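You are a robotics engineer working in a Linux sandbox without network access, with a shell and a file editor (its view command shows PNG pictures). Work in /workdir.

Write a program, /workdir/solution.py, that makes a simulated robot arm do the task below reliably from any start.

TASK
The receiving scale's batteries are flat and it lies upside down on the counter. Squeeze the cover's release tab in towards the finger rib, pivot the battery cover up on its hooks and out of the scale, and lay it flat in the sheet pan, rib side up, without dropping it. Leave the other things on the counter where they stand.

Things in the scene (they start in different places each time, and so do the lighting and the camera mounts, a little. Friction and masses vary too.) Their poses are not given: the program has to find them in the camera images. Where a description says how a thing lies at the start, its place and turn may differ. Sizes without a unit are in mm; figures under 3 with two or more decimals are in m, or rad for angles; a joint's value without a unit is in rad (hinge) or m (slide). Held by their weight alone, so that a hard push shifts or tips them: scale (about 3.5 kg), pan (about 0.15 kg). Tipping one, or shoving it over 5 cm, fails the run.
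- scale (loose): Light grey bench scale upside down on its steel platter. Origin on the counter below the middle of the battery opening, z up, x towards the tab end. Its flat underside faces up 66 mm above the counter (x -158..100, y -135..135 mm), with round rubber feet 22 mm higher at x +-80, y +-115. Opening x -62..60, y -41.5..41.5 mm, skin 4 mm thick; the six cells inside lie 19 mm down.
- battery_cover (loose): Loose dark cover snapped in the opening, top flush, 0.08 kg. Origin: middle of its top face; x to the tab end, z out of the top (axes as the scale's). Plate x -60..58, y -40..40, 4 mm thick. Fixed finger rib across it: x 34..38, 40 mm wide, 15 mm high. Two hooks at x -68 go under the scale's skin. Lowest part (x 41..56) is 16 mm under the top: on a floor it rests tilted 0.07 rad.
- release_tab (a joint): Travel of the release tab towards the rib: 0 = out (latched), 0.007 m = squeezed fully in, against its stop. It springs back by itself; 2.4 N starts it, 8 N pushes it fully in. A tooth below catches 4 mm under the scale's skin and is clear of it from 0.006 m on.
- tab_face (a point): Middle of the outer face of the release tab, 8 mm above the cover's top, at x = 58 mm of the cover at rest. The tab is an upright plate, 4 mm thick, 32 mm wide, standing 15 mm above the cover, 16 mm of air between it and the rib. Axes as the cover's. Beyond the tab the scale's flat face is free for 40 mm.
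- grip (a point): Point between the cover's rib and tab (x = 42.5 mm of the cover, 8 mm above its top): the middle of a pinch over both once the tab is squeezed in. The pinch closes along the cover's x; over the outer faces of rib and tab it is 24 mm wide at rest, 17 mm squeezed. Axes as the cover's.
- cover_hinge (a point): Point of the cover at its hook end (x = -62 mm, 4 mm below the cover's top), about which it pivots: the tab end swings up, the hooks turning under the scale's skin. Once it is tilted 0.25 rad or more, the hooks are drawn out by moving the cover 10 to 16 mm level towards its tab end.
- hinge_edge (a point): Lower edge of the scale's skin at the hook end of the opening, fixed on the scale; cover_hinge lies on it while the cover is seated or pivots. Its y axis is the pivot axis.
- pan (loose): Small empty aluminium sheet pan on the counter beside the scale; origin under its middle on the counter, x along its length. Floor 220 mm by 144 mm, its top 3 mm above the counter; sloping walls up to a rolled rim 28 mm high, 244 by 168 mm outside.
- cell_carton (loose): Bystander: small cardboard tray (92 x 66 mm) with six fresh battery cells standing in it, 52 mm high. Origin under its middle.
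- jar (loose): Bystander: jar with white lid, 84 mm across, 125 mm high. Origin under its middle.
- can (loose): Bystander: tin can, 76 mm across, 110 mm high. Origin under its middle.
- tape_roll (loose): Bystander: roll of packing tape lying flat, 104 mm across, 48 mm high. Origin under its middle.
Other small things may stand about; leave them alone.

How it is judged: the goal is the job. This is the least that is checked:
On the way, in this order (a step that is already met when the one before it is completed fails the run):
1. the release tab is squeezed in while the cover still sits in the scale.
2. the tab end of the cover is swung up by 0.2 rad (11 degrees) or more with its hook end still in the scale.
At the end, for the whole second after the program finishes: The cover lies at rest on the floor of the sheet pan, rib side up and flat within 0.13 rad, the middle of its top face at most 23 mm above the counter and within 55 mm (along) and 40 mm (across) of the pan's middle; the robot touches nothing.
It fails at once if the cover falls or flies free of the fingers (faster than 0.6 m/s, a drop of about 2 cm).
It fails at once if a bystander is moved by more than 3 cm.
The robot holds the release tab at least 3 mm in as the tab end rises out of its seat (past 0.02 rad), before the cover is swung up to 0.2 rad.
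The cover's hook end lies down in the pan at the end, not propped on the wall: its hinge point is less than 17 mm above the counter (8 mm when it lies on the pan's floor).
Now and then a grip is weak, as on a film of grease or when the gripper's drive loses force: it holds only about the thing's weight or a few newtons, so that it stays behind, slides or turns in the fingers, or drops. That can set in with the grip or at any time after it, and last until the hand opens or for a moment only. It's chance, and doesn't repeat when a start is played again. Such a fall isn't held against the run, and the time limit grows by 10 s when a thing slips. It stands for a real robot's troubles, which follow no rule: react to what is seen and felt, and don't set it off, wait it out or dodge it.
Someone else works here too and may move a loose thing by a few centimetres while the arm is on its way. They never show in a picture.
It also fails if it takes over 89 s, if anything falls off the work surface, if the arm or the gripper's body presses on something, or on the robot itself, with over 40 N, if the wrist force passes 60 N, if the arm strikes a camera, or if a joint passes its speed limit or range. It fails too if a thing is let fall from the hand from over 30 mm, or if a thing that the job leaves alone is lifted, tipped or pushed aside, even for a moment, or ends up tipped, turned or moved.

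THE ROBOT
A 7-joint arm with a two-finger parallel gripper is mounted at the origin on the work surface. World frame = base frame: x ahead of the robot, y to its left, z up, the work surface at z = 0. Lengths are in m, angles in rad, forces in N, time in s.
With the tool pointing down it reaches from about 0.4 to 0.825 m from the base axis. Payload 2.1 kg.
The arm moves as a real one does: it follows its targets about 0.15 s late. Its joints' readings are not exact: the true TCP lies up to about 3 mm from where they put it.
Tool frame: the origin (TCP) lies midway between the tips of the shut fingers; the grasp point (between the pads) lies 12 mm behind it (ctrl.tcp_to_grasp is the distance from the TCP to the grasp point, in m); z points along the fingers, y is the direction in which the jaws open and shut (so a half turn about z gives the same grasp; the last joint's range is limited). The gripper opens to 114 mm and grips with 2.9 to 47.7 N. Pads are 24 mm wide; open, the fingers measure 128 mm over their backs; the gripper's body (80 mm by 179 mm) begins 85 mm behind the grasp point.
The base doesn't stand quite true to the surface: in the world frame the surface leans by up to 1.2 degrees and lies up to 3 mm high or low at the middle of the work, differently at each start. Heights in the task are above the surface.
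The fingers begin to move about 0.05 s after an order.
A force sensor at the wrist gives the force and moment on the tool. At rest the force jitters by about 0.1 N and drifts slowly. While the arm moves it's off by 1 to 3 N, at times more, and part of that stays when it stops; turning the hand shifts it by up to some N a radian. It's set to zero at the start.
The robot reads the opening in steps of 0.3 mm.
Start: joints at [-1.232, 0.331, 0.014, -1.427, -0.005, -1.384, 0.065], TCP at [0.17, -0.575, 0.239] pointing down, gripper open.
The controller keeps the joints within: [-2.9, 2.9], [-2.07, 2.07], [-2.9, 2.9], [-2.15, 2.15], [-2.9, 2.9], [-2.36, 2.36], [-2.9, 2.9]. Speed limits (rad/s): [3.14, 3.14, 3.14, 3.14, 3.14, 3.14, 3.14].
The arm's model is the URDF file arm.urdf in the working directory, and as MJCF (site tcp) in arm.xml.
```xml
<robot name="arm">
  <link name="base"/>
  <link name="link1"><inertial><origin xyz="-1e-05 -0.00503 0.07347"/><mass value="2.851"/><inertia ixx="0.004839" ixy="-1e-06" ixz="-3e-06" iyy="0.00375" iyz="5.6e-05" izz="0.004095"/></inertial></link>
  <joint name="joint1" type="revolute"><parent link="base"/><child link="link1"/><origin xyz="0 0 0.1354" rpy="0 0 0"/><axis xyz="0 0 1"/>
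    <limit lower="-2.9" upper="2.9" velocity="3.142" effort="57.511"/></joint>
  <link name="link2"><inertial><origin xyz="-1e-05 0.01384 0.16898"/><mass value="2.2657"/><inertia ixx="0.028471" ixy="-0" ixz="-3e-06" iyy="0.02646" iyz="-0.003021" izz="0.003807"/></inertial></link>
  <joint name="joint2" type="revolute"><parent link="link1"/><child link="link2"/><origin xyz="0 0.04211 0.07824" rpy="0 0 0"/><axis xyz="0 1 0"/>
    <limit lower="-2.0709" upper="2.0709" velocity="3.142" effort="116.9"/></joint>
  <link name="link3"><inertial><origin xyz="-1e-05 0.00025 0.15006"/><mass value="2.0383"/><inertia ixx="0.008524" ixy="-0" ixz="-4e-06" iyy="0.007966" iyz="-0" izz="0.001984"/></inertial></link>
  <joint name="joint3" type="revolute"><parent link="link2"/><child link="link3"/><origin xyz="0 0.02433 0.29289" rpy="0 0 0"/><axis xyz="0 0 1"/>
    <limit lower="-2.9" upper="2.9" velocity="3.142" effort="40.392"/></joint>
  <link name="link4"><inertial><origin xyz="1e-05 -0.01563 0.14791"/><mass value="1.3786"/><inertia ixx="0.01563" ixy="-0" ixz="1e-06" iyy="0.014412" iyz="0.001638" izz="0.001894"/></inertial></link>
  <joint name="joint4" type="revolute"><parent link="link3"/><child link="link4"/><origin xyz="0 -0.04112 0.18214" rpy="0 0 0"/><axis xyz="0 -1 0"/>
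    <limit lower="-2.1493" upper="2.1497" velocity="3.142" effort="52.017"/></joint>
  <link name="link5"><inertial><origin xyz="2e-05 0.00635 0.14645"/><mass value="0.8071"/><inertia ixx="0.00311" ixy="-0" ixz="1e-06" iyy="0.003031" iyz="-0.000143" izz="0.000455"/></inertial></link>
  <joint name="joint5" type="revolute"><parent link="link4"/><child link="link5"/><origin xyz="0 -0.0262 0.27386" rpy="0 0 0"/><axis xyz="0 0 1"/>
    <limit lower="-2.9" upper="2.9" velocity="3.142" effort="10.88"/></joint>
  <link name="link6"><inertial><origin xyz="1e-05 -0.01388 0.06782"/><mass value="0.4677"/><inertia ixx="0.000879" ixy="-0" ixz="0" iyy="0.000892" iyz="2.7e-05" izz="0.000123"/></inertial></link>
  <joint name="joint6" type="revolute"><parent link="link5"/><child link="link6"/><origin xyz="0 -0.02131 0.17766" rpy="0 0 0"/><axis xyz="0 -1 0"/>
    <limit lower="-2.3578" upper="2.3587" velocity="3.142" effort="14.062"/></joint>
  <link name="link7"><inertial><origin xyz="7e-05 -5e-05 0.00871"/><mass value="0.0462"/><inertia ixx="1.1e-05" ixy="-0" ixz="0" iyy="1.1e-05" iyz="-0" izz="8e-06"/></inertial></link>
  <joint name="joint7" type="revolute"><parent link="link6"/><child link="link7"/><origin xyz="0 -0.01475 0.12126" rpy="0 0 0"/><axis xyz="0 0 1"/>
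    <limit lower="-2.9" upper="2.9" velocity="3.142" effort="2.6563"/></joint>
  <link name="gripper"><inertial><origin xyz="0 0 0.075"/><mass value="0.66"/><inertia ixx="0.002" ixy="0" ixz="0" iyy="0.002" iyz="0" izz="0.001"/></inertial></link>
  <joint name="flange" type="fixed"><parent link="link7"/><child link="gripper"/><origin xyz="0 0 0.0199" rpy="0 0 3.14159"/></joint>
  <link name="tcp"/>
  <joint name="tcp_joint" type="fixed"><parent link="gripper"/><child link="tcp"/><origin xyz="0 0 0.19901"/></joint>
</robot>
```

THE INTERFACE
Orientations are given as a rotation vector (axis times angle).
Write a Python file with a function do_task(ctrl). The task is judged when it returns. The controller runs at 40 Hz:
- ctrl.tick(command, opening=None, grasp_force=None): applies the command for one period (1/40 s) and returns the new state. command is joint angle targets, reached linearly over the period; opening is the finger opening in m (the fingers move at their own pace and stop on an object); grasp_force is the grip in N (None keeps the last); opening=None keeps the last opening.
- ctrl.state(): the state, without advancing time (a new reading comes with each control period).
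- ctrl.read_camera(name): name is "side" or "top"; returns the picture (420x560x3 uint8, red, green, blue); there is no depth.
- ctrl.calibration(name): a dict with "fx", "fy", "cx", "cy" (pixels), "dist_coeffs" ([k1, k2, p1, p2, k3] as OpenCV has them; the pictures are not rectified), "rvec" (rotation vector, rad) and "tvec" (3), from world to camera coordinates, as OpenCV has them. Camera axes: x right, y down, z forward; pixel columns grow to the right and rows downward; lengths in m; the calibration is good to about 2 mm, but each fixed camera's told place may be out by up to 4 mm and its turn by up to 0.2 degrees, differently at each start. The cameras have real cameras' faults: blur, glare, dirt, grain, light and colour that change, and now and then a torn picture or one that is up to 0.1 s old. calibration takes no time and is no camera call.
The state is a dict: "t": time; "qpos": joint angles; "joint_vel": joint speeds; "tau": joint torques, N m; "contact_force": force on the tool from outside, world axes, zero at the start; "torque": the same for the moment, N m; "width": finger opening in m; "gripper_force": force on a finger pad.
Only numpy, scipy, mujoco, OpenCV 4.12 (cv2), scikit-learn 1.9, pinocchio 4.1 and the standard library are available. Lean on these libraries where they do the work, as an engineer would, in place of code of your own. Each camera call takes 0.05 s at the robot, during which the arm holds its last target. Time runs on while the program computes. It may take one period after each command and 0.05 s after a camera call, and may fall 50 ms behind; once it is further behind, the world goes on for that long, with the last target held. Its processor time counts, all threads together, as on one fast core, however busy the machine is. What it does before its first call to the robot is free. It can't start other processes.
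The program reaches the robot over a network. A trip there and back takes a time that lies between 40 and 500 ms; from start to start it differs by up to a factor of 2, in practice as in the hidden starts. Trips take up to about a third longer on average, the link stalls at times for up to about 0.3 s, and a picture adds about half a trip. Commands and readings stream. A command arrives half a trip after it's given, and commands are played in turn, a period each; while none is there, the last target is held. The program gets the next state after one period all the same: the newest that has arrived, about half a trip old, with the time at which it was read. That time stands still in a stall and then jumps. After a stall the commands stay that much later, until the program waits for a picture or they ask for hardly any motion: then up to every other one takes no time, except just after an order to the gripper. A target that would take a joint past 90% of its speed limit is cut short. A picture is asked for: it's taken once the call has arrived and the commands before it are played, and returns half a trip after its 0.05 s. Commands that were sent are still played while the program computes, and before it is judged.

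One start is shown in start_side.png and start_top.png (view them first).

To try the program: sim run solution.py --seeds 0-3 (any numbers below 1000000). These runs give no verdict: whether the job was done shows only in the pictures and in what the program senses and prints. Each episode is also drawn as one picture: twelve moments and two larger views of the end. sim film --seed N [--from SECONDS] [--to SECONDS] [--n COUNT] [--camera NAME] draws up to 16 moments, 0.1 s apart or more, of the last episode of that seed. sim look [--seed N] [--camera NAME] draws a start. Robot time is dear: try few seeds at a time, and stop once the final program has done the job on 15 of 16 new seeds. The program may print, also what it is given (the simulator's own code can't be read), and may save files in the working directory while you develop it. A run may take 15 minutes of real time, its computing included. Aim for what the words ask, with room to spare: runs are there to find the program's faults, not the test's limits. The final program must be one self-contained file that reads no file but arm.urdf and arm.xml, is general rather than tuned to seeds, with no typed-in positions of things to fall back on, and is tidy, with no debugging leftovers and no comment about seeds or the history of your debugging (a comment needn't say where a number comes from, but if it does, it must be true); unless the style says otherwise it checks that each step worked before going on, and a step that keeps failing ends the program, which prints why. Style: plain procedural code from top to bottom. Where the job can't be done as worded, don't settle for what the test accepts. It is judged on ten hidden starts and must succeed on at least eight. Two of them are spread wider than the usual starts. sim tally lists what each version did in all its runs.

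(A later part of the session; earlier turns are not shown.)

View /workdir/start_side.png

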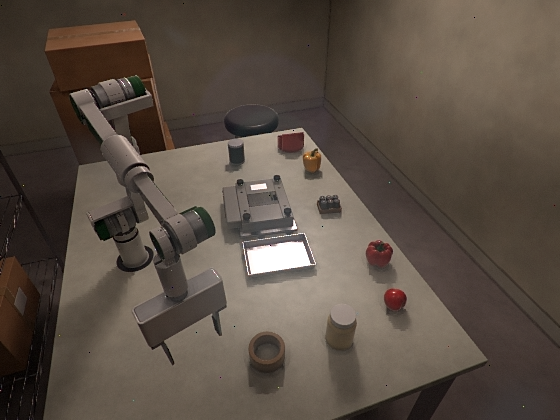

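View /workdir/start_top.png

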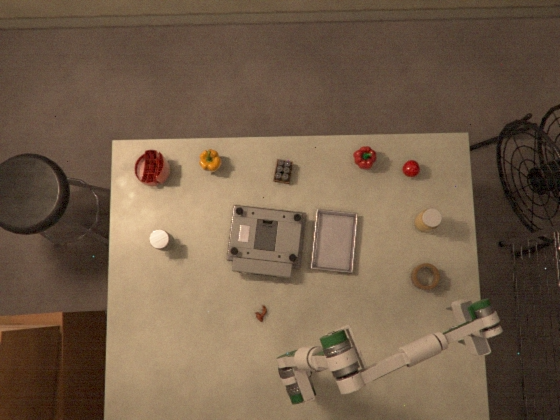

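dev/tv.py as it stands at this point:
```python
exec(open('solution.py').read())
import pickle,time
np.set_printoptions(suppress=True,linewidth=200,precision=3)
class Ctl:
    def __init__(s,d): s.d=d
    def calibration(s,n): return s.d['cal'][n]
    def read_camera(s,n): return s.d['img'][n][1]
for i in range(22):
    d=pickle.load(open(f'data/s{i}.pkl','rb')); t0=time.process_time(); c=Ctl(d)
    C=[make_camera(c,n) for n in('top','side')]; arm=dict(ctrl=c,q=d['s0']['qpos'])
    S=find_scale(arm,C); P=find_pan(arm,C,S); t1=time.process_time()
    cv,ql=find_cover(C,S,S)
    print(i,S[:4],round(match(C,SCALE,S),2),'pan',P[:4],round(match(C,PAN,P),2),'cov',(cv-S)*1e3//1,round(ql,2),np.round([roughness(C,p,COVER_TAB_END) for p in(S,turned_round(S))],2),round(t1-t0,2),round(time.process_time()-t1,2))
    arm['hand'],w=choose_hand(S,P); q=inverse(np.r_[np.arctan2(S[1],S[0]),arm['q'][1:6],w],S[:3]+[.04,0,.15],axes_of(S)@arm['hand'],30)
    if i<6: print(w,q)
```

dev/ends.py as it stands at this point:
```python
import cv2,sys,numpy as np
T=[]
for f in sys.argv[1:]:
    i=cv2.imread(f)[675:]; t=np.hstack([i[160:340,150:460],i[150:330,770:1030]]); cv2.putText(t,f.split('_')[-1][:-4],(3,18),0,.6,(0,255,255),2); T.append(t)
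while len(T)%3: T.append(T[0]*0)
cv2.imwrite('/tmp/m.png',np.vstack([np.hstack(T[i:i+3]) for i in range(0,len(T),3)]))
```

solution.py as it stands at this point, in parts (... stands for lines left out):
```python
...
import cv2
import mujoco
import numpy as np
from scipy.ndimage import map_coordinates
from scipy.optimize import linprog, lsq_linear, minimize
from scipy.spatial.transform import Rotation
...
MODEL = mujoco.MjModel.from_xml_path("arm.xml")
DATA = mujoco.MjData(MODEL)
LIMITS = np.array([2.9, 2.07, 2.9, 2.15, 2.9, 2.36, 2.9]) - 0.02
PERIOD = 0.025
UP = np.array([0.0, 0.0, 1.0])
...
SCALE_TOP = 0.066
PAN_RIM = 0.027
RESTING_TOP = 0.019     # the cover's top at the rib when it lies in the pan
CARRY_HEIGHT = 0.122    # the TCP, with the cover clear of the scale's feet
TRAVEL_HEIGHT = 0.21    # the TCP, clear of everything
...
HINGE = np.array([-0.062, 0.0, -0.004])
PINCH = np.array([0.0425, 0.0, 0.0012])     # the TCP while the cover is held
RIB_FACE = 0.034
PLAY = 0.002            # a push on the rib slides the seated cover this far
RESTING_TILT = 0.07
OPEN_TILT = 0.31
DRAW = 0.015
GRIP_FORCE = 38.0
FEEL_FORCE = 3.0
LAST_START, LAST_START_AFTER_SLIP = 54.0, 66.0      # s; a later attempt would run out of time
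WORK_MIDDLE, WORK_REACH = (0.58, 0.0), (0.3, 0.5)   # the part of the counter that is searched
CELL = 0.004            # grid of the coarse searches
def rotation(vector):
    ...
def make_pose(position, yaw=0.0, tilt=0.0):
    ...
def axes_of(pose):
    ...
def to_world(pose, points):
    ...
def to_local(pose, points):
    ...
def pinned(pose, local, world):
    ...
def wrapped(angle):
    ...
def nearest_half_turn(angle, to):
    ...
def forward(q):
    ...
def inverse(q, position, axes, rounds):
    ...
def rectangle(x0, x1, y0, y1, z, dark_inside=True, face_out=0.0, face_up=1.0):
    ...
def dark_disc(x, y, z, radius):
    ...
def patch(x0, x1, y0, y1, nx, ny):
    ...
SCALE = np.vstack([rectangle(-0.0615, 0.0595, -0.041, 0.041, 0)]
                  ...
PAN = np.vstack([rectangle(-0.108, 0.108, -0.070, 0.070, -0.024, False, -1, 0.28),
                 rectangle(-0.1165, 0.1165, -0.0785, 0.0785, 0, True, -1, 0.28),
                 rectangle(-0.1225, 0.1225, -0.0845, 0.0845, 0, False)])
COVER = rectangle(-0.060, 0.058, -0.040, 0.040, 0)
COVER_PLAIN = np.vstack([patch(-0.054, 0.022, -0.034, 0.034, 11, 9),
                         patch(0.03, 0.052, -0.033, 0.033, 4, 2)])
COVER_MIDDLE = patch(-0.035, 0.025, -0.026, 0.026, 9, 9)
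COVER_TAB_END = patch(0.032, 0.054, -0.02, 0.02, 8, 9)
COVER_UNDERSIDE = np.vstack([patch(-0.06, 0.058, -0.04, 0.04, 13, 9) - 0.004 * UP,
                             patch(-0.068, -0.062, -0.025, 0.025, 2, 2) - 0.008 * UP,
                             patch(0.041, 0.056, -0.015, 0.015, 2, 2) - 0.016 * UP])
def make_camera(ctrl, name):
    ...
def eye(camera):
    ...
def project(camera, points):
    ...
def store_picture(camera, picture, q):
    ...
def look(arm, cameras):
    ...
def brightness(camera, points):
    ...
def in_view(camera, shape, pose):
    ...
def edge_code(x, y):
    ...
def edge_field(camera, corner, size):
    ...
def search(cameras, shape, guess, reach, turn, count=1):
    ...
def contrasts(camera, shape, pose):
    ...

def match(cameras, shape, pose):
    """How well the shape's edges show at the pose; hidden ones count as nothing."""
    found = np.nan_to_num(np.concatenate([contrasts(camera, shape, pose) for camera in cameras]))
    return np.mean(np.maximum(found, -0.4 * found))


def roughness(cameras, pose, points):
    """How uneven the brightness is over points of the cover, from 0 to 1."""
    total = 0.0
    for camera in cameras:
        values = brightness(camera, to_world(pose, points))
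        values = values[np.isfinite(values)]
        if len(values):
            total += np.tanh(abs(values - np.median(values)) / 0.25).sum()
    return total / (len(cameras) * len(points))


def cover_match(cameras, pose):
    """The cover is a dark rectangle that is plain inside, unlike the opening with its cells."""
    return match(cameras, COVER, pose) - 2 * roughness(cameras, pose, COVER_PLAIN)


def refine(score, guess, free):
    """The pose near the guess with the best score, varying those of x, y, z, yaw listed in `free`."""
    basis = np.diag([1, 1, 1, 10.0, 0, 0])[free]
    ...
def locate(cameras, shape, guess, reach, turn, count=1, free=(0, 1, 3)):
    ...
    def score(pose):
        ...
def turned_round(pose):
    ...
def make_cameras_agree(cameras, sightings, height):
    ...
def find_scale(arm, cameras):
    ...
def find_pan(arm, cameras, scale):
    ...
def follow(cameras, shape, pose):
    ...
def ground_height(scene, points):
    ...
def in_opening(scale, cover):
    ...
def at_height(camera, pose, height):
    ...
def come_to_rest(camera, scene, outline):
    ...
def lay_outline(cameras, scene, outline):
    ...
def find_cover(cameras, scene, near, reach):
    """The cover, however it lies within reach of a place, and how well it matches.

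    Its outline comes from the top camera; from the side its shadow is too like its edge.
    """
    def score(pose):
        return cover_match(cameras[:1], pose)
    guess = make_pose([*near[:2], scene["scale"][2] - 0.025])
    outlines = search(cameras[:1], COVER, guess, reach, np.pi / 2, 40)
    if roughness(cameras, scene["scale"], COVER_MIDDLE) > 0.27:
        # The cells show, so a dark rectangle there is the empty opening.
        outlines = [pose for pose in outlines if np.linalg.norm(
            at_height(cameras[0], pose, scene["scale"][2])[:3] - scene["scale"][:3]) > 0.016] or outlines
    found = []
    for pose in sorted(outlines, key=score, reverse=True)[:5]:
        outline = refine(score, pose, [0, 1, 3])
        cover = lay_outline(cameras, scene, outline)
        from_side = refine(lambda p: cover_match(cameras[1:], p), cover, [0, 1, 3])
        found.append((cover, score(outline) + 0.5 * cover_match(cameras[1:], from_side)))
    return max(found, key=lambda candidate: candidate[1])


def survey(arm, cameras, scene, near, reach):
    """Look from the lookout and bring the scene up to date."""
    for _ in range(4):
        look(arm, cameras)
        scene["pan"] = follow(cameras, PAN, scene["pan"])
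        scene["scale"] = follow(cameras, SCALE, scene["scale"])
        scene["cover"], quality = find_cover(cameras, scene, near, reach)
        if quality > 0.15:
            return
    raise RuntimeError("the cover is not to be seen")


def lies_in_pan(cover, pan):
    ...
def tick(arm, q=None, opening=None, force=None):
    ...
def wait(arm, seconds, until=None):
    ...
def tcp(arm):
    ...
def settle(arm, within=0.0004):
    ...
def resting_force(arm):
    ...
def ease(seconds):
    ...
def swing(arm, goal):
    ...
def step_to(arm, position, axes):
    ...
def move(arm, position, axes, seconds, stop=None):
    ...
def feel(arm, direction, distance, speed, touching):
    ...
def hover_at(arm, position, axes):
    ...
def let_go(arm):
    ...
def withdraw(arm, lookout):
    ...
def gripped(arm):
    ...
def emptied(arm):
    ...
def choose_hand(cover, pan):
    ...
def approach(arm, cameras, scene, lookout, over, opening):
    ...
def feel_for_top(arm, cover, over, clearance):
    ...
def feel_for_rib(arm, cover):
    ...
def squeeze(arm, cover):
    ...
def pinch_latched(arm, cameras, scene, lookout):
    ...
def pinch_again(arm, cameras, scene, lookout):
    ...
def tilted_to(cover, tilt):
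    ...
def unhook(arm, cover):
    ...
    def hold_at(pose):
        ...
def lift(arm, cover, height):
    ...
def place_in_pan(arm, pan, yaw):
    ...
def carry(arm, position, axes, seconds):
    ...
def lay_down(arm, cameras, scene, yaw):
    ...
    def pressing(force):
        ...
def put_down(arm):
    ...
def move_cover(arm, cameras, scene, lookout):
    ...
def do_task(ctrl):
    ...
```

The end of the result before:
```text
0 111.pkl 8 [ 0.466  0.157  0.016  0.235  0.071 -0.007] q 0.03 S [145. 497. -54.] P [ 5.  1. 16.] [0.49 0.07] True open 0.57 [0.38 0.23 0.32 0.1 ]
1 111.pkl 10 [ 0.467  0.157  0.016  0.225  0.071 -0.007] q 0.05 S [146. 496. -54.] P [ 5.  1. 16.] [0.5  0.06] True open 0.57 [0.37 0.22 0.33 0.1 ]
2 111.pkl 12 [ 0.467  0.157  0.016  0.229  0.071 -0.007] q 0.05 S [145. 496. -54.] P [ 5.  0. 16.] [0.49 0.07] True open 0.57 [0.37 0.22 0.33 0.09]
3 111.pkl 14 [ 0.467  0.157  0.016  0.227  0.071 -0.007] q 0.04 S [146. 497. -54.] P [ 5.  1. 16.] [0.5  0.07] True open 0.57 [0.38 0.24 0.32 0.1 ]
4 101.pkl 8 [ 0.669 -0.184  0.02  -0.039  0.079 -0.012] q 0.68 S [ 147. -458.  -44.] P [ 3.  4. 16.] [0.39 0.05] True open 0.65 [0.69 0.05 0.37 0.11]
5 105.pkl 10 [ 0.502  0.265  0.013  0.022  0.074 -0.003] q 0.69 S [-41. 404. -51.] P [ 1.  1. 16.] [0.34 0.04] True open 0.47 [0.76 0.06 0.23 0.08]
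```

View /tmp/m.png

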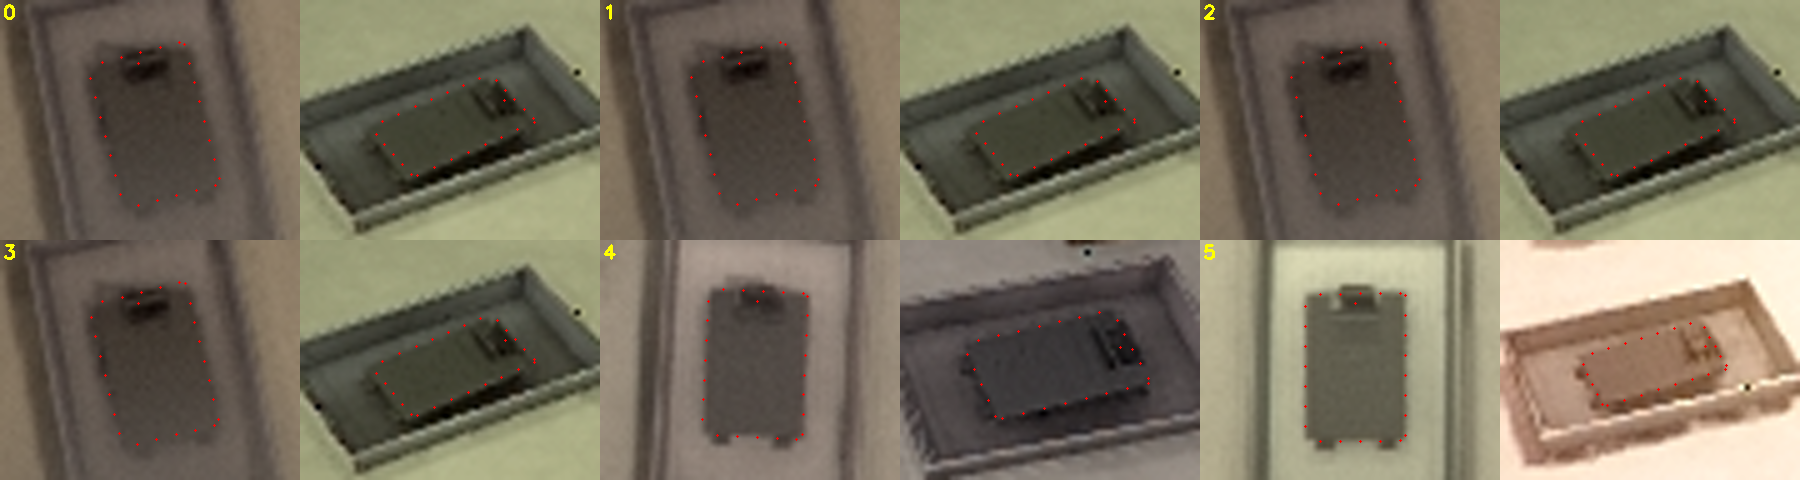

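```bash
cd /workdir; cp solution.py dev/v1.py; python - <<'E'
s=open('solution.py').read()
i=s.index("def roughness("); j=s.index("def cover_match")
s=s[:i]+'''def roughness(cameras, pose, points):
    """How uneven the brightness is over points of the cover, smooth shading aside; 0 to 1."""
    total = 0.0
    for camera in cameras:
        values = brightness(camera, to_world(pose, points))
        seen = np.isfinite(values)
        if seen.any():
            plane = points[seen] + UP
            rest = values[seen] - plane @ np.linalg.lstsq(plane, values[seen], rcond=None)[0]
            total += np.tanh(abs(rest - np.median(rest)) / 0.25).sum()
    return total / (len(cameras) * len(points))


'''+s[j:]
open('solution.py','w').write(s)
E
cp data/r{13,14}.pkl data/keep/; cp data/r9.pkl data/keep/r9b.pkl; cp data/r11.pkl data/keep/r11b.pkl; python dev/tc.py data/keep/*.pkl; sed -i '/find_cover/d; s/^    print(i,S.*/    print(i,S[:4].round(3),np.round([roughness(C,p,COVER_TAB_END) for p in(S,turned_round(S))],2),P[:4].round(3))/; /if i<6/d' dev/tv.py; python dev/tv.py
```

View /tmp/m.png

```text
0 /r0.pkl 6 [0.578 0.215 0.02  0.107 0.075 0.011] q 0.47 S [-249.  440.  -44.] P [ 4. -7. 16.] [0.28 0.05] True open 0.60 [0.47 0.07 0.42 0.19]
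1 /r1.pkl 6 [ 0.411 -0.171  0.012 -0.027  0.073  0.   ] q 0.68 S [-352. -283.  -50.] P [-1.  0. 16.] [0.49 0.05] True open 0.57 [0.66 0.06 0.29 0.05]
2 r10.pkl 4 [ 0.525 -0.339  0.067 -0.426  0.     0.   ] q 0.55 S [14. -0.  0.] P [  -3. -510.   61.] [0.5  0.09] False open 0.04 [0.46 0.04 0.49 0.43]
3 r10.pkl 10 [0.472 0.163 0.022 0.138 0.074 0.01 ] q 0.53 S [-242.  435.  -45.] P [ 8. -5. 16.] [0.44 0.03] True open 0.61 [0.51 0.04 0.28 0.13]
4 101.pkl 8 [ 0.669 -0.185  0.02  -0.033  0.079 -0.012] q 0.75 S [ 147. -458.  -44.] P [ 3.  4. 16.] [0.34 0.05] True open 0.59 [0.69 0.04 0.37 0.06]
5 105.pkl 10 [ 0.503  0.264  0.013  0.02   0.074 -0.003] q 0.74 S [-41. 404. -51.] P [ 1.  1. 16.] [0.32 0.03] True open 0.37 [0.76 0.04 0.24 0.05]
6 r11.pkl 4 [ 0.443 -0.205  0.084 -0.165  0.05   0.263] q 0.32 S [-73.  77.  17.] P [ 120. -550.   87.] [0.36 0.07] False open 0.46 [0.24 0.07 0.53 0.08]
7 r11.pkl 8 [ 0.444 -0.206  0.084 -0.113  0.05   0.263] q 0.35 S [-72.  77.  17.] P [ 120. -551.   87.] [0.39 0.06] False open 0.48 [0.25 0.05 0.54 0.08]
8 r11.pkl 12 [ 0.443 -0.205  0.084 -0.14   0.05   0.263] q 0.36 S [-74.  77.  17.] P [ 119. -550.   87.] [0.37 0.08] False open 0.47 [0.25 0.06 0.54 0.09]
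9 r11.pkl 16 [ 0.445 -0.206  0.084 -0.11   0.05   0.263] q 0.32 S [-72.  78.  17.] P [ 121. -551.   87.] [0.41 0.05] False open 0.47 [0.24 0.07 0.5  0.08]
10 111.pkl 8 [ 0.459  0.155  0.016  0.231  0.071 -0.007] q 0.41 S [137. 496. -54.] P [-3.  0. 16.] [0.4  0.06] True open 0.61 [0.38 0.05 0.28 0.08]
11 111.pkl 10 [ 0.459  0.155  0.016  0.216  0.071 -0.007] q 0.42 S [137. 496. -54.] P [-3.  1. 16.] [0.41 0.07] True open 0.61 [0.38 0.05 0.27 0.08]
12 111.pkl 12 [ 0.458  0.155  0.016  0.22   0.071 -0.007] q 0.43 S [137. 496. -54.] P [-3.  0. 16.] [0.4  0.07] True open 0.61 [0.38 0.05 0.29 0.08]
13 111.pkl 14 [ 0.458  0.155  0.016  0.217  0.071 -0.007] q 0.44 S [137. 496. -54.] P [-4.  0. 16.] [0.4  0.08] True open 0.60 [0.39 0.04 0.27 0.08]
14 11b.pkl 4 [ 0.443 -0.205  0.084 -0.143  0.05   0.263] q 0.38 S [-73.  77.  17.] P [ 119. -551.   87.] [0.36 0.05] False open 0.47 [0.26 0.06 0.56 0.07]
15 11b.pkl 6 [ 0.443 -0.205  0.084 -0.129  0.05   0.263] q 0.38 S [-73.  77.  17.] P [ 119. -551.   87.] [0.37 0.05] False open 0.48 [0.27 0.07 0.57 0.07]
16 11b.pkl 12 [ 0.407  0.349  0.013 -0.104  0.074 -0.005] q 0.39 S [-400.  527.  -53.] P [ 3. -7. 16.] [0.32 0.02] True open 0.47 [0.31 0.04 0.37 0.07]
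17 11b.pkl 14 [ 0.407  0.349  0.013 -0.1    0.074 -0.005] q 0.36 S [-400.  526.  -53.] P [ 3. -8. 16.] [0.32 0.02] True open 0.47 [0.29 0.05 0.37 0.08]
18 r12.pkl 4 [ 0.573  0.088  0.066 -0.379  0.     0.   ] q 0.45 S [7. 0. 0.] P [127. 266.  68.] [0.52 0.08] False open 0.07 [0.56 0.07 0.65 0.4 ]
19 r12.pkl 10 [ 0.412 -0.155  0.014 -0.134  0.077  0.007] q 0.92 S [ -53. -285.  -52.] P [ 4.  3. 16.] [0.49 0.07] True open 0.63 [0.7  0.06 0.76 0.09]
20 r13.pkl 4 [ 0.491  0.159  0.067 -0.287  0.     0.   ] q 0.49 S [0. 0. 0.] P [-107.  467.   70.] [0.4  0.11] False open 0.06 [0.51 0.06 0.62 0.25]
21 r13.pkl 10 [ 0.505 -0.32   0.012 -0.199  0.071  0.008] q 0.77 S [ 149. -456.  -54.] P [ 3.  0. 16.] [0.34 0.07] True open 0.54 [0.64 0.08 0.65 0.09]
22 r14.pkl 4 [ 0.62  -0.165  0.018 -0.117  0.077 -0.008] q 0.71 S [ -81. -465.  -46.] P [-13.  18.  16.] [0.5  0.04] True open 0.62 [0.67 0.06 0.44 0.07]
23 /r3.pkl 8 [ 0.529 -0.178  0.014 -0.138  0.074 -0.001] q 0.75 S [  76. -432.  -50.] P [ 4.  1. 16.] [0.55 0.06] True open 0.58 [0.54 0.05 0.84 0.19]
24 /r4.pkl 6 [ 0.598  0.136  0.015 -0.137  0.074 -0.004] q 0.62 S [-173.  393.  -52.] P [ 3. -2. 16.] [0.48 0.08] True open 0.57 [0.65 0.05 0.35 0.13]
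25 /r5.pkl 4 [ 0.463  0.288  0.068 -0.258  0.     0.   ] q 0.77 S [0. 0. 0.] P [-122.  394.   76.] [0.47 0.03] False open 0.05 [0.65 0.04 0.67 0.08]
26 /r5.pkl 10 [ 0.517 -0.126  0.009 -0.184  0.067  0.022] q 0.55 S [ 159. -386.  -60.] P [ 7. -3. 16.] [0.41 0.04] True open 0.65 [0.43 0.04 0.42 0.08]
27 /r6.pkl 4 [ 0.544 -0.13   0.068 -0.148  0.     0.   ] q 0.49 S [7. 0. 0.] P [ -99. -340.   70.] [0.57 0.09] False open 0.07 [0.44 0.07 0.61 0.54]
28 /r6.pkl 10 [ 0.67   0.201  0.015 -0.06   0.07  -0.01 ] q 0.55 S [ 83. 345. -54.] P [ 2. -1. 16.] [0.43 0.06] True open 0.52 [0.59 0.06 0.2  0.08]
29 /r6.pkl 14 [ 0.67   0.2    0.015 -0.05   0.07  -0.01 ] q 0.52 S [ 83. 345. -54.] P [ 3. -1. 16.] [0.41 0.06] True open 0.53 [0.58 0.07 0.19 0.09]
30 /r7.pkl 6 [ 0.419 -0.112  0.01   0.146  0.086  0.021] q 0.76 S [ -24. -323.  -58.] P [ 2. -3. 16.] [0.52 0.08] True open 0.55 [0.74 0.07 0.43 0.09]
31 /r8.pkl 4 [0.467 0.216 0.016 0.005 0.036 0.333] q 0.77 S [ 91. 336. -48.] P [  20. -120.   20.] [0.35 0.09] False open 0.60 [0.62 0.08 0.69 0.05]
32 /r8.pkl 10 [ 0.457  0.334  0.012 -0.043  0.074 -0.005] q 0.68 S [121. 451. -52.] P [ 2. -3. 16.] [0.45 0.06] True open 0.60 [0.64 0.08 0.46 0.07]
33 /r8.pkl 16 [ 0.457  0.336  0.012 -0.064  0.074 -0.005] q 0.70 S [122. 453. -52.] P [ 2. -1. 16.] [0.4  0.07] True open 0.60 [0.66 0.08 0.46 0.08]
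34 /r9.pkl 4 [0.624 0.193 0.066 0.322 0.    0.   ] q 0.66 S [0. 0. 0.] P [202. 294.  66.] [0.41 0.05] False open 0.06 [0.67 0.07 0.65 0.16]
35 /r9.pkl 8 [0.631 0.195 0.066 0.33  0.    0.   ] q 0.67 S [0. 0. 0.] P [209. 294.  66.] [0.44 0.05] False open 0.05 [0.64 0.06 0.66 0.16]
36 /r9.pkl 12 [0.631 0.195 0.066 0.33  0.    0.   ] q 0.67 S [0. 0. 0.] P [209. 294.  66.] [0.4  0.07] False open 0.06 [0.59 0.06 0.65 0.14]
37 r9b.pkl 4 [0.616 0.192 0.066 0.341 0.    0.   ] q 0.57 S [0. 0. 0.] P [194. 293.  66.] [0.39 0.08] False open 0.06 [0.62 0.09 0.57 0.28]
38 r9b.pkl 12 [ 0.456 -0.142  0.016  0.168  0.074  0.   ] q 0.56 S [-262. -261.  -50.] P [ 2. -2. 16.] [0.33 0.08] True open 0.54 [0.49 0.07 0.39 0.1 ]
0 [0.569 0.252 0.063 0.536] [0.41 0.05] [ 0.412 -0.171  0.023 -0.039]
1 [ 0.544 -0.29   0.065 -0.583] [0.53 0.04] [0.573 0.221 0.032 0.087]
2 [ 0.586 -0.208  0.066 -0.491] [0.43 0.09] [ 0.543  0.27   0.031 -0.179]
3 [0.409 0.244 0.064 0.098] [0.61 0.04] [ 0.538 -0.2    0.025 -0.138]
4 [ 0.56  -0.292  0.067 -0.507] [0.6 0.1] [ 0.595  0.138  0.026 -0.135]
5 [ 0.463  0.288  0.068 -0.255] [0.47 0.05] [ 0.51  -0.122  0.02  -0.184]
6 [ 0.537 -0.128  0.068 -0.149] [0.59 0.07] [ 0.667  0.202  0.026 -0.072]
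7 [ 0.545  0.186  0.068 -0.321] [0.5  0.06] [ 0.417 -0.11   0.021  0.133]
8 [ 0.495 -0.131  0.065  0.345] [0.5  0.06] [ 0.46   0.321  0.023 -0.058]
9 [0.616 0.192 0.066 0.338] [0.43 0.05] [ 0.473 -0.129  0.027  0.167]
10 [ 0.512 -0.333  0.067 -0.427] [0.55 0.04] [0.462 0.167 0.033 0.13 ]
11 [ 0.463 -0.309  0.067 -0.564] [0.5  0.03] [ 0.406  0.357  0.024 -0.145]
12 [ 0.567  0.09   0.066 -0.375] [0.55 0.05] [ 0.408 -0.157  0.025 -0.15 ]
13 [ 0.491  0.159  0.067 -0.289] [0.36 0.05] [ 0.519 -0.293  0.023 -0.202]
14 [0.497 0.291 0.063 0.446] [0.55 0.06] [ 0.634 -0.181  0.03   0.09 ]
15 [ 0.479 -0.23   0.063 -0.552] [0.56 0.05] [ 0.47   0.121  0.028 -0.059]
16 [ 0.45   0.291  0.067 -0.177] [0.43 0.06] [ 0.624 -0.127  0.032  0.14 ]
17 [ 0.593 -0.214  0.064 -0.154] [0.49 0.08] [0.435 0.25  0.031 0.049]
18 [ 0.655  0.144  0.069 -0.497] [0.54 0.05] [ 0.568 -0.289  0.022  0.029]
19 [ 0.579  0.255  0.066 -0.524] [0.41 0.04] [ 0.506 -0.098  0.021  0.018]
20 [0.557 0.229 0.065 0.03 ] [0.55 0.05] [ 0.419 -0.177  0.03   0.196]
21 [ 0.569 -0.238  0.064 -0.499] [0.44 0.08] [ 0.462  0.309  0.02  -0.158]
```

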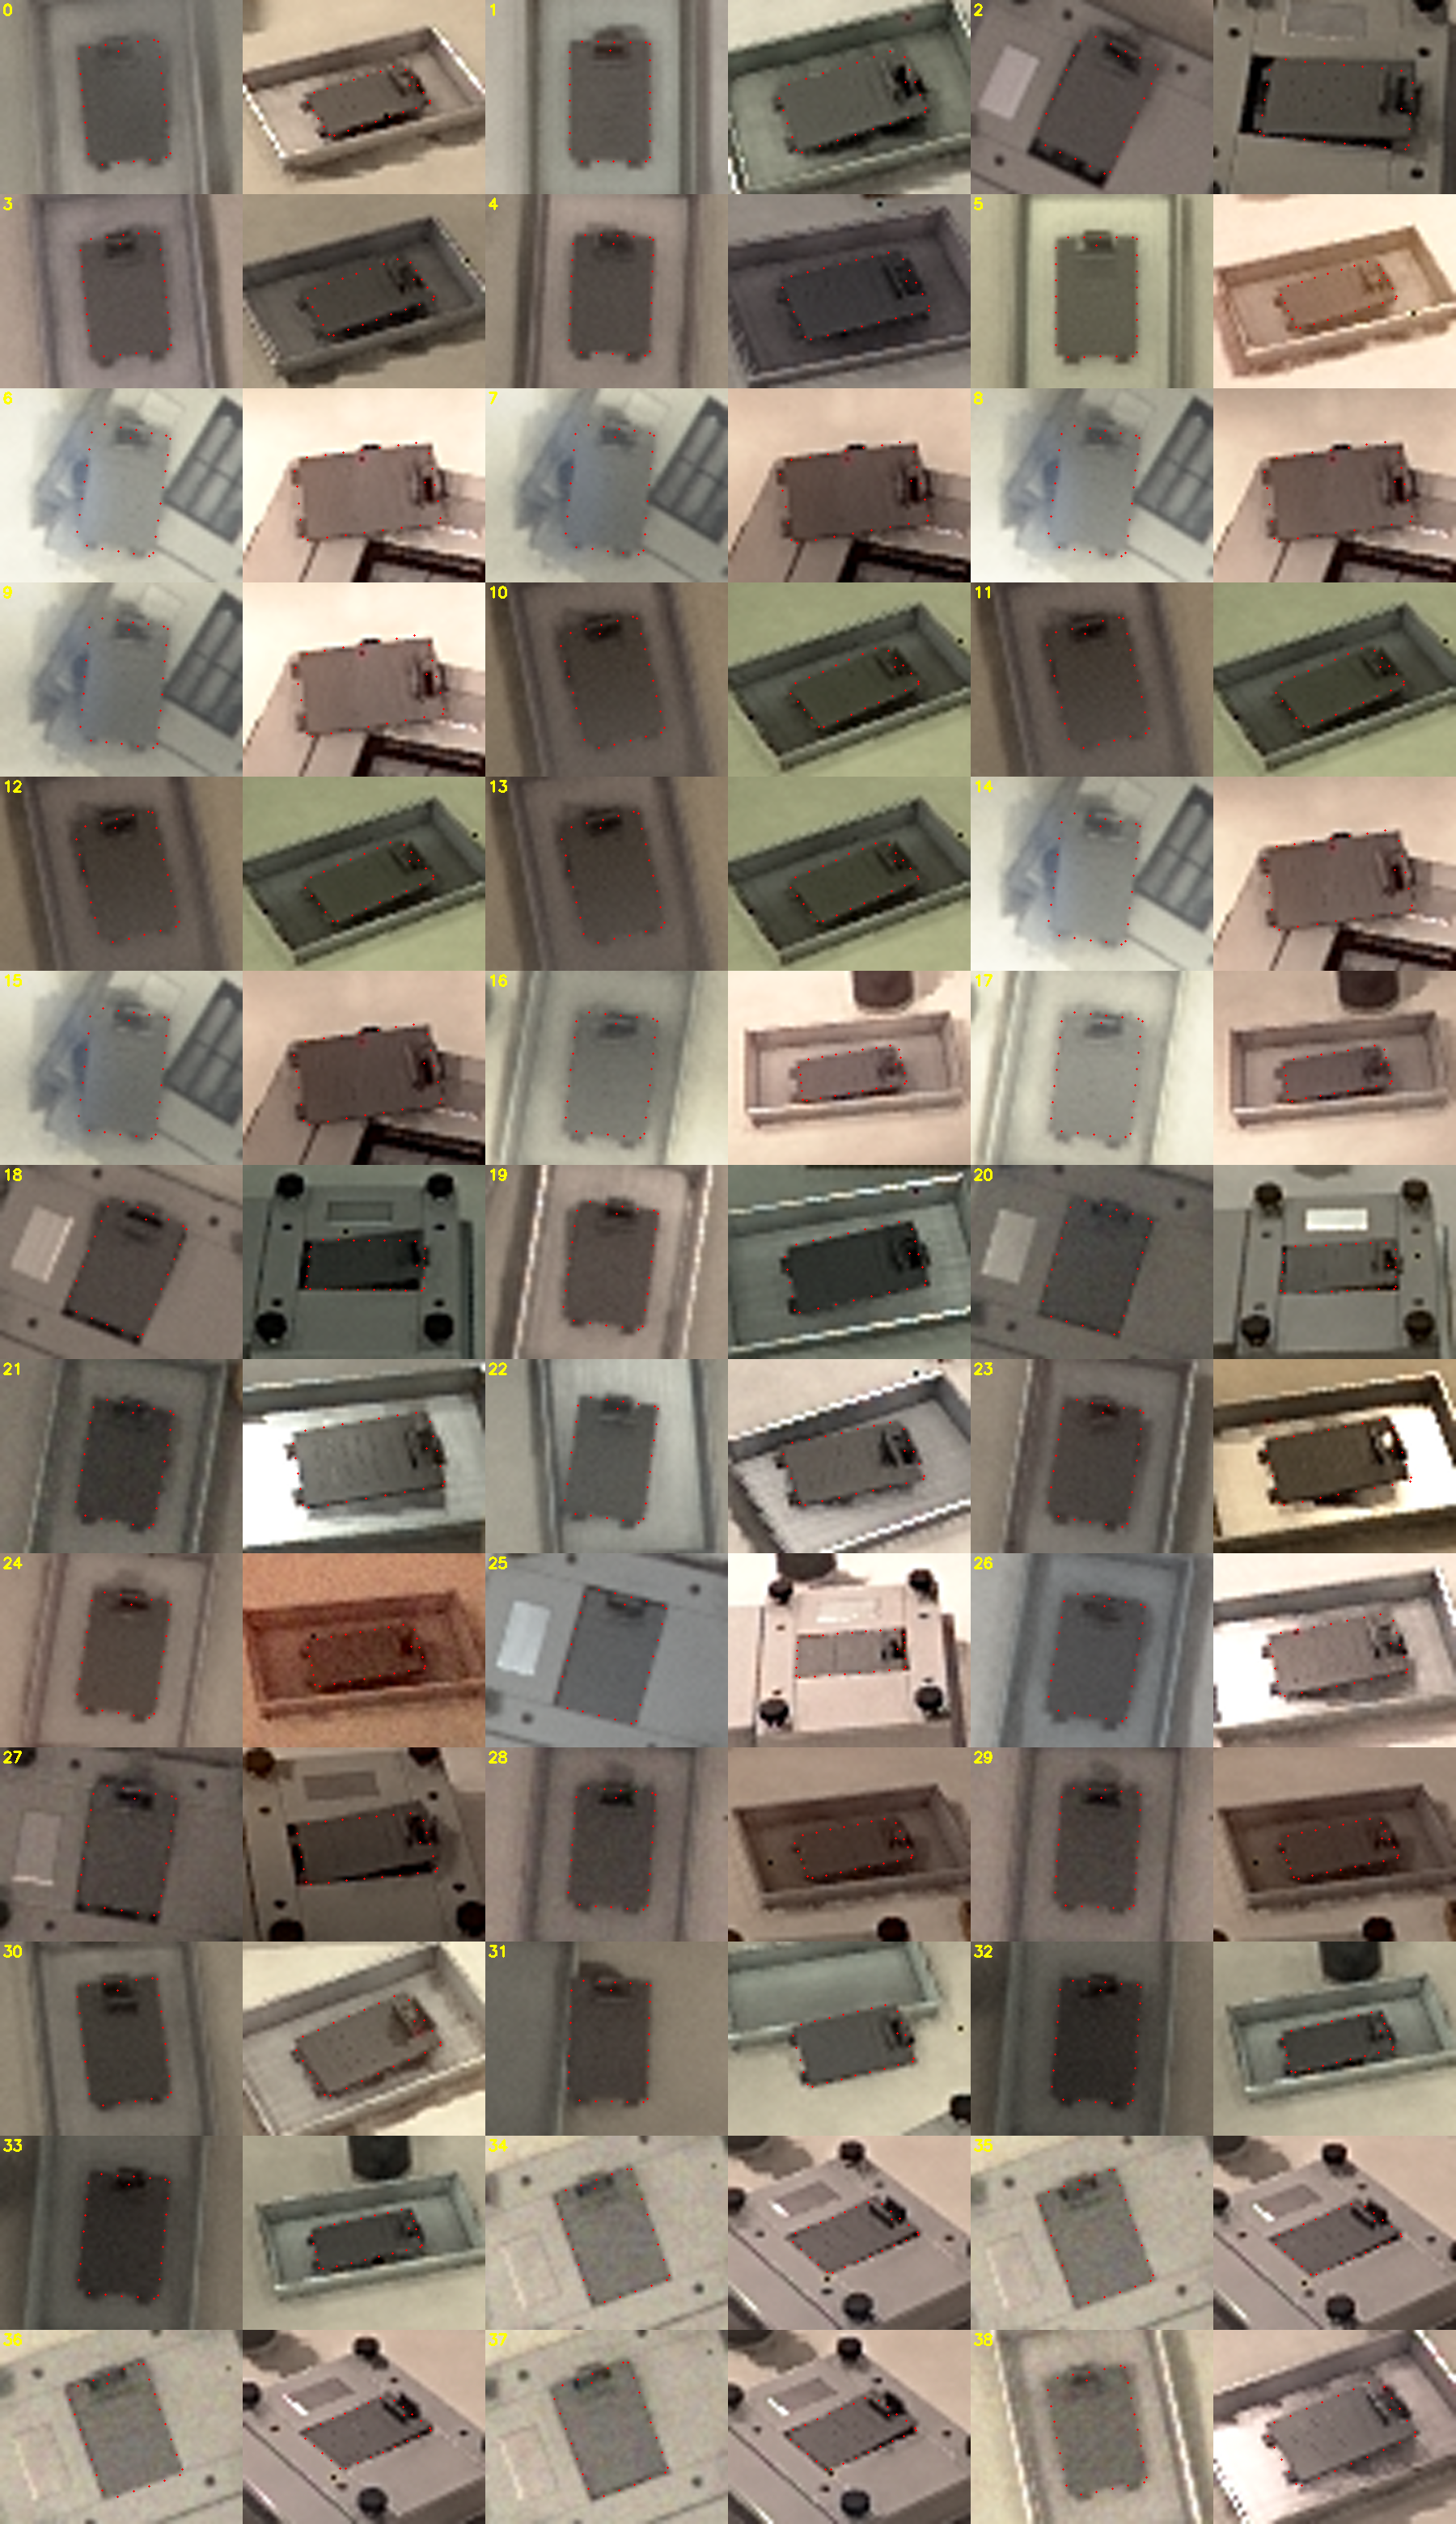

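```bash
cd /workdir; sed -i 's/COVER_MIDDLE) > 0.27/COVER_MIDDLE) > 0.22/; s/quality > 0.15:/quality > 0.2:/' solution.py; for r in 200-203 204-207 208-211 212-215; do sim run solution.py --seeds $r | grep -v -e drawn -e printed; done; python dev/ends.py $(ls pics/film_*_2[01][0-9].png | sort -t_ -k3)
```

View /tmp/m.png

```text
seed 200: ran (33.87 s, 1.68 s of it while the program computed)
  peaks (forces smoothed over 0.04 s; joint_speed as a share of its limit): {'wrist_N': 7.88, 'joint_speed': 0.46}
    Done: the cover is laid in the pan.
seed 201: ran (32.84 s, 1.6 s of it while the program computed)
  peaks (forces smoothed over 0.04 s; joint_speed as a share of its limit): {'wrist_N': 8.35, 'joint_speed': 0.45}
    Done: the cover is laid in the pan.
seed 202: ran (35.93 s, 1.64 s of it while the program computed)
  peaks (forces smoothed over 0.04 s; joint_speed as a share of its limit): {'wrist_N': 10.52, 'joint_speed': 0.46}
    Done: the cover is laid in the pan.
seed 203: ran (38.07 s, 1.84 s of it while the program computed)
  peaks (forces smoothed over 0.04 s; joint_speed as a share of its limit): {'wrist_N': 8.13, 'joint_speed': 0.46}; upsets: ['pan was moved 23 mm at 21.7 s']
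    Done: the cover is laid in the pan.
4 run
seed 204: ran (34.56 s, 1.77 s of it while the program computed)
  peaks (forces smoothed over 0.04 s; joint_speed as a share of its limit): {'wrist_N': 10.01, 'joint_speed': 0.46}
    Done: the cover is laid in the pan.
seed 205: ran (34.42 s, 1.79 s of it while the program computed)
  peaks (forces smoothed over 0.04 s; joint_speed as a share of its limit): {'wrist_N': 7.1, 'joint_speed': 0.44}; upsets: ['pan was moved 21 mm at 20.0 s']
    Done: the cover is laid in the pan.
seed 206: ran (35.84 s, 2.07 s of it while the program computed)
  peaks (forces smoothed over 0.04 s; joint_speed as a share of its limit): {'wrist_N': 8.85, 'joint_speed': 0.47}; upsets: ['pan was moved 22 mm at 21.0 s']
    Done: the cover is laid in the pan.
seed 207: ran (36.75 s, 1.52 s of it while the program computed)
  peaks (forces smoothed over 0.04 s; joint_speed as a share of its limit): {'wrist_N': 7.37, 'joint_speed': 0.47}; upsets: ['pan was moved 16 mm at 21.6 s']
    Done: the cover is laid in the pan.
4 run
seed 208: ran (35.63 s, 1.89 s of it while the program computed)
  peaks (forces smoothed over 0.04 s; joint_speed as a share of its limit): {'wrist_N': 8.43, 'joint_speed': 0.45}
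    Done: the cover is laid in the pan.
seed 209: ran (35.97 s, 1.71 s of it while the program computed)
  peaks (forces smoothed over 0.04 s; joint_speed as a share of its limit): {'wrist_N': 8.45, 'joint_speed': 0.46}
    Done: the cover is laid in the pan.
seed 210: ran (36.13 s, 1.55 s of it while the program computed)
  peaks (forces smoothed over 0.04 s; joint_speed as a share of its limit): {'wrist_N': 8.81, 'joint_speed': 0.44}; upsets: ['pan was moved 23 mm at 22.0 s']
    Done: the cover is laid in the pan.
seed 211: ran (38.85 s, 2.23 s of it while the program computed)
  peaks (forces smoothed over 0.04 s; joint_speed as a share of its limit): {'wrist_N': 7.18, 'joint_speed': 0.47}; upsets: ['pan was moved 22 mm at 23.4 s']
    Done: the cover is laid in the pan.
4 run
seed 212: ran (34.79 s, 1.79 s of it while the program computed)
  peaks (forces smoothed over 0.04 s; joint_speed as a share of its limit): {'wrist_N': 8.44, 'joint_speed': 0.46}
    Done: the cover is laid in the pan.
seed 213: ran (35.48 s, 1.62 s of it while the program computed)
  peaks (forces smoothed over 0.04 s; joint_speed as a share of its limit): {'wrist_N': 8.09, 'joint_speed': 0.46}
    Done: the cover is laid in the pan.
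seed 214: ran (37.13 s, 1.84 s of it while the program computed)
  peaks (forces smoothed over 0.04 s; joint_speed as a share of its limit): {'wrist_N': 8.56, 'joint_speed': 0.47}; upsets: ['pan was moved 24 mm at 22.2 s']
    Done: the cover is laid in the pan.
seed 215: ran (35.92 s, 1.88 s of it while the program computed)
  peaks (forces smoothed over 0.04 s; joint_speed as a share of its limit): {'wrist_N': 8.06, 'joint_speed': 0.47}; upsets: ['pan was moved 25 mm at 21.0 s']
    Done: the cover is laid in the pan.
4 run
```

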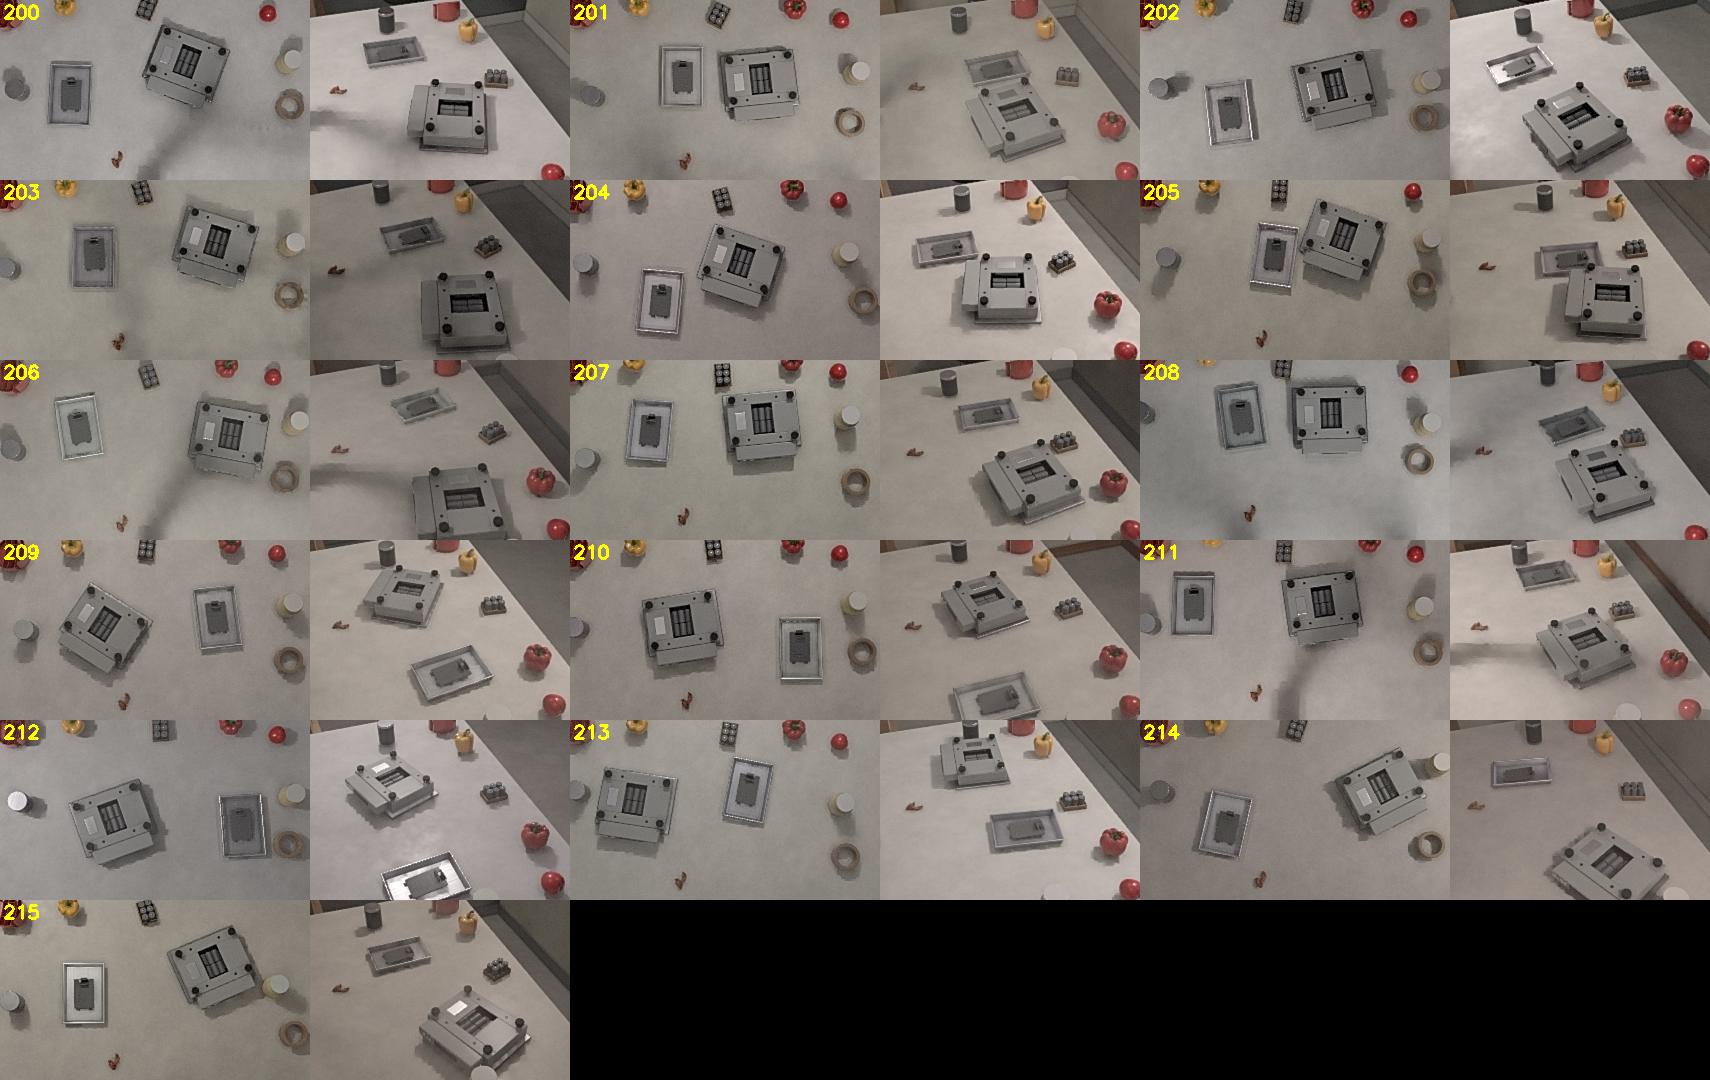

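```bash
cd /workdir; sim tally solution.py | tail -20; grep -n -i -E "seed|debug|print\(|open\(" solution.py; wc -l solution.py
```

```text
versions 1-9: 32 runs
version 10, dev/f12.py: 1 runs, on seeds 12; peak wrist force 14 N, highest fall 0 mm, largest shift of a thing to be left alone 0 mm
version 11, dev/f11.py: 1 runs, on seeds 11; peak wrist force 6 N, highest fall 15 mm, largest shift of a thing to be left alone 0 mm
version 12, dev/f9.py: 1 runs, on seeds 9; peak wrist force 25 N, highest fall 1 mm, largest shift of a thing to be left alone 0 mm
version 13, dev/f14.py: 1 runs, on seeds 14; peak wrist force 6 N, highest fall 62 mm, largest shift of a thing to be left alone 0 mm
version 14, dev/f9.py: 1 runs, on seeds 9; peak wrist force 13 N, highest fall 1 mm, largest shift of a thing to be left alone 0 mm
version 15, dev/f11.py: 1 runs, on seeds 11; peak wrist force 7 N, highest fall 15 mm, largest shift of a thing to be left alone 0 mm
version 16, dev/f13.py: 1 runs, on seeds 13; peak wrist force 16 N, highest fall 0 mm, largest shift of a thing to be left alone 0 mm
version 17, solution.py: 15 runs, on seeds 100-104,106-115; peak wrist force 13 N, highest fall 0 mm, largest shift of a thing to be left alone 0 mm
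version 18, dev/f101.py: 1 runs, on seeds 101; peak wrist force 7 N, highest fall 0 mm, largest shift of a thing to be left alone 0 mm
version 19, dev/f105.py: 1 runs, on seeds 105; peak wrist force 8 N, highest fall 0 mm, largest shift of a thing to be left alone 0 mm
version 20, dev/f111.py: 1 runs, on seeds 111; peak wrist force 10 N, highest fall 0 mm, largest shift of a thing to be left alone 0 mm
version 21, solution.py as it stands: 16 runs, on seeds 200-215; peak wrist force 10 N, highest fall 0 mm, largest shift of a thing to be left alone 0 mm
777:                print(f"{arm['state']['t']:.1f} s: {trouble}")
786:                print("Done: the cover is laid in the pan." if laid else
789:        print("Stopped: the cover is not in the pan, and there is no time for another attempt.")
791:        print(f"Stopped: {trouble}.")
791 solution.py
```

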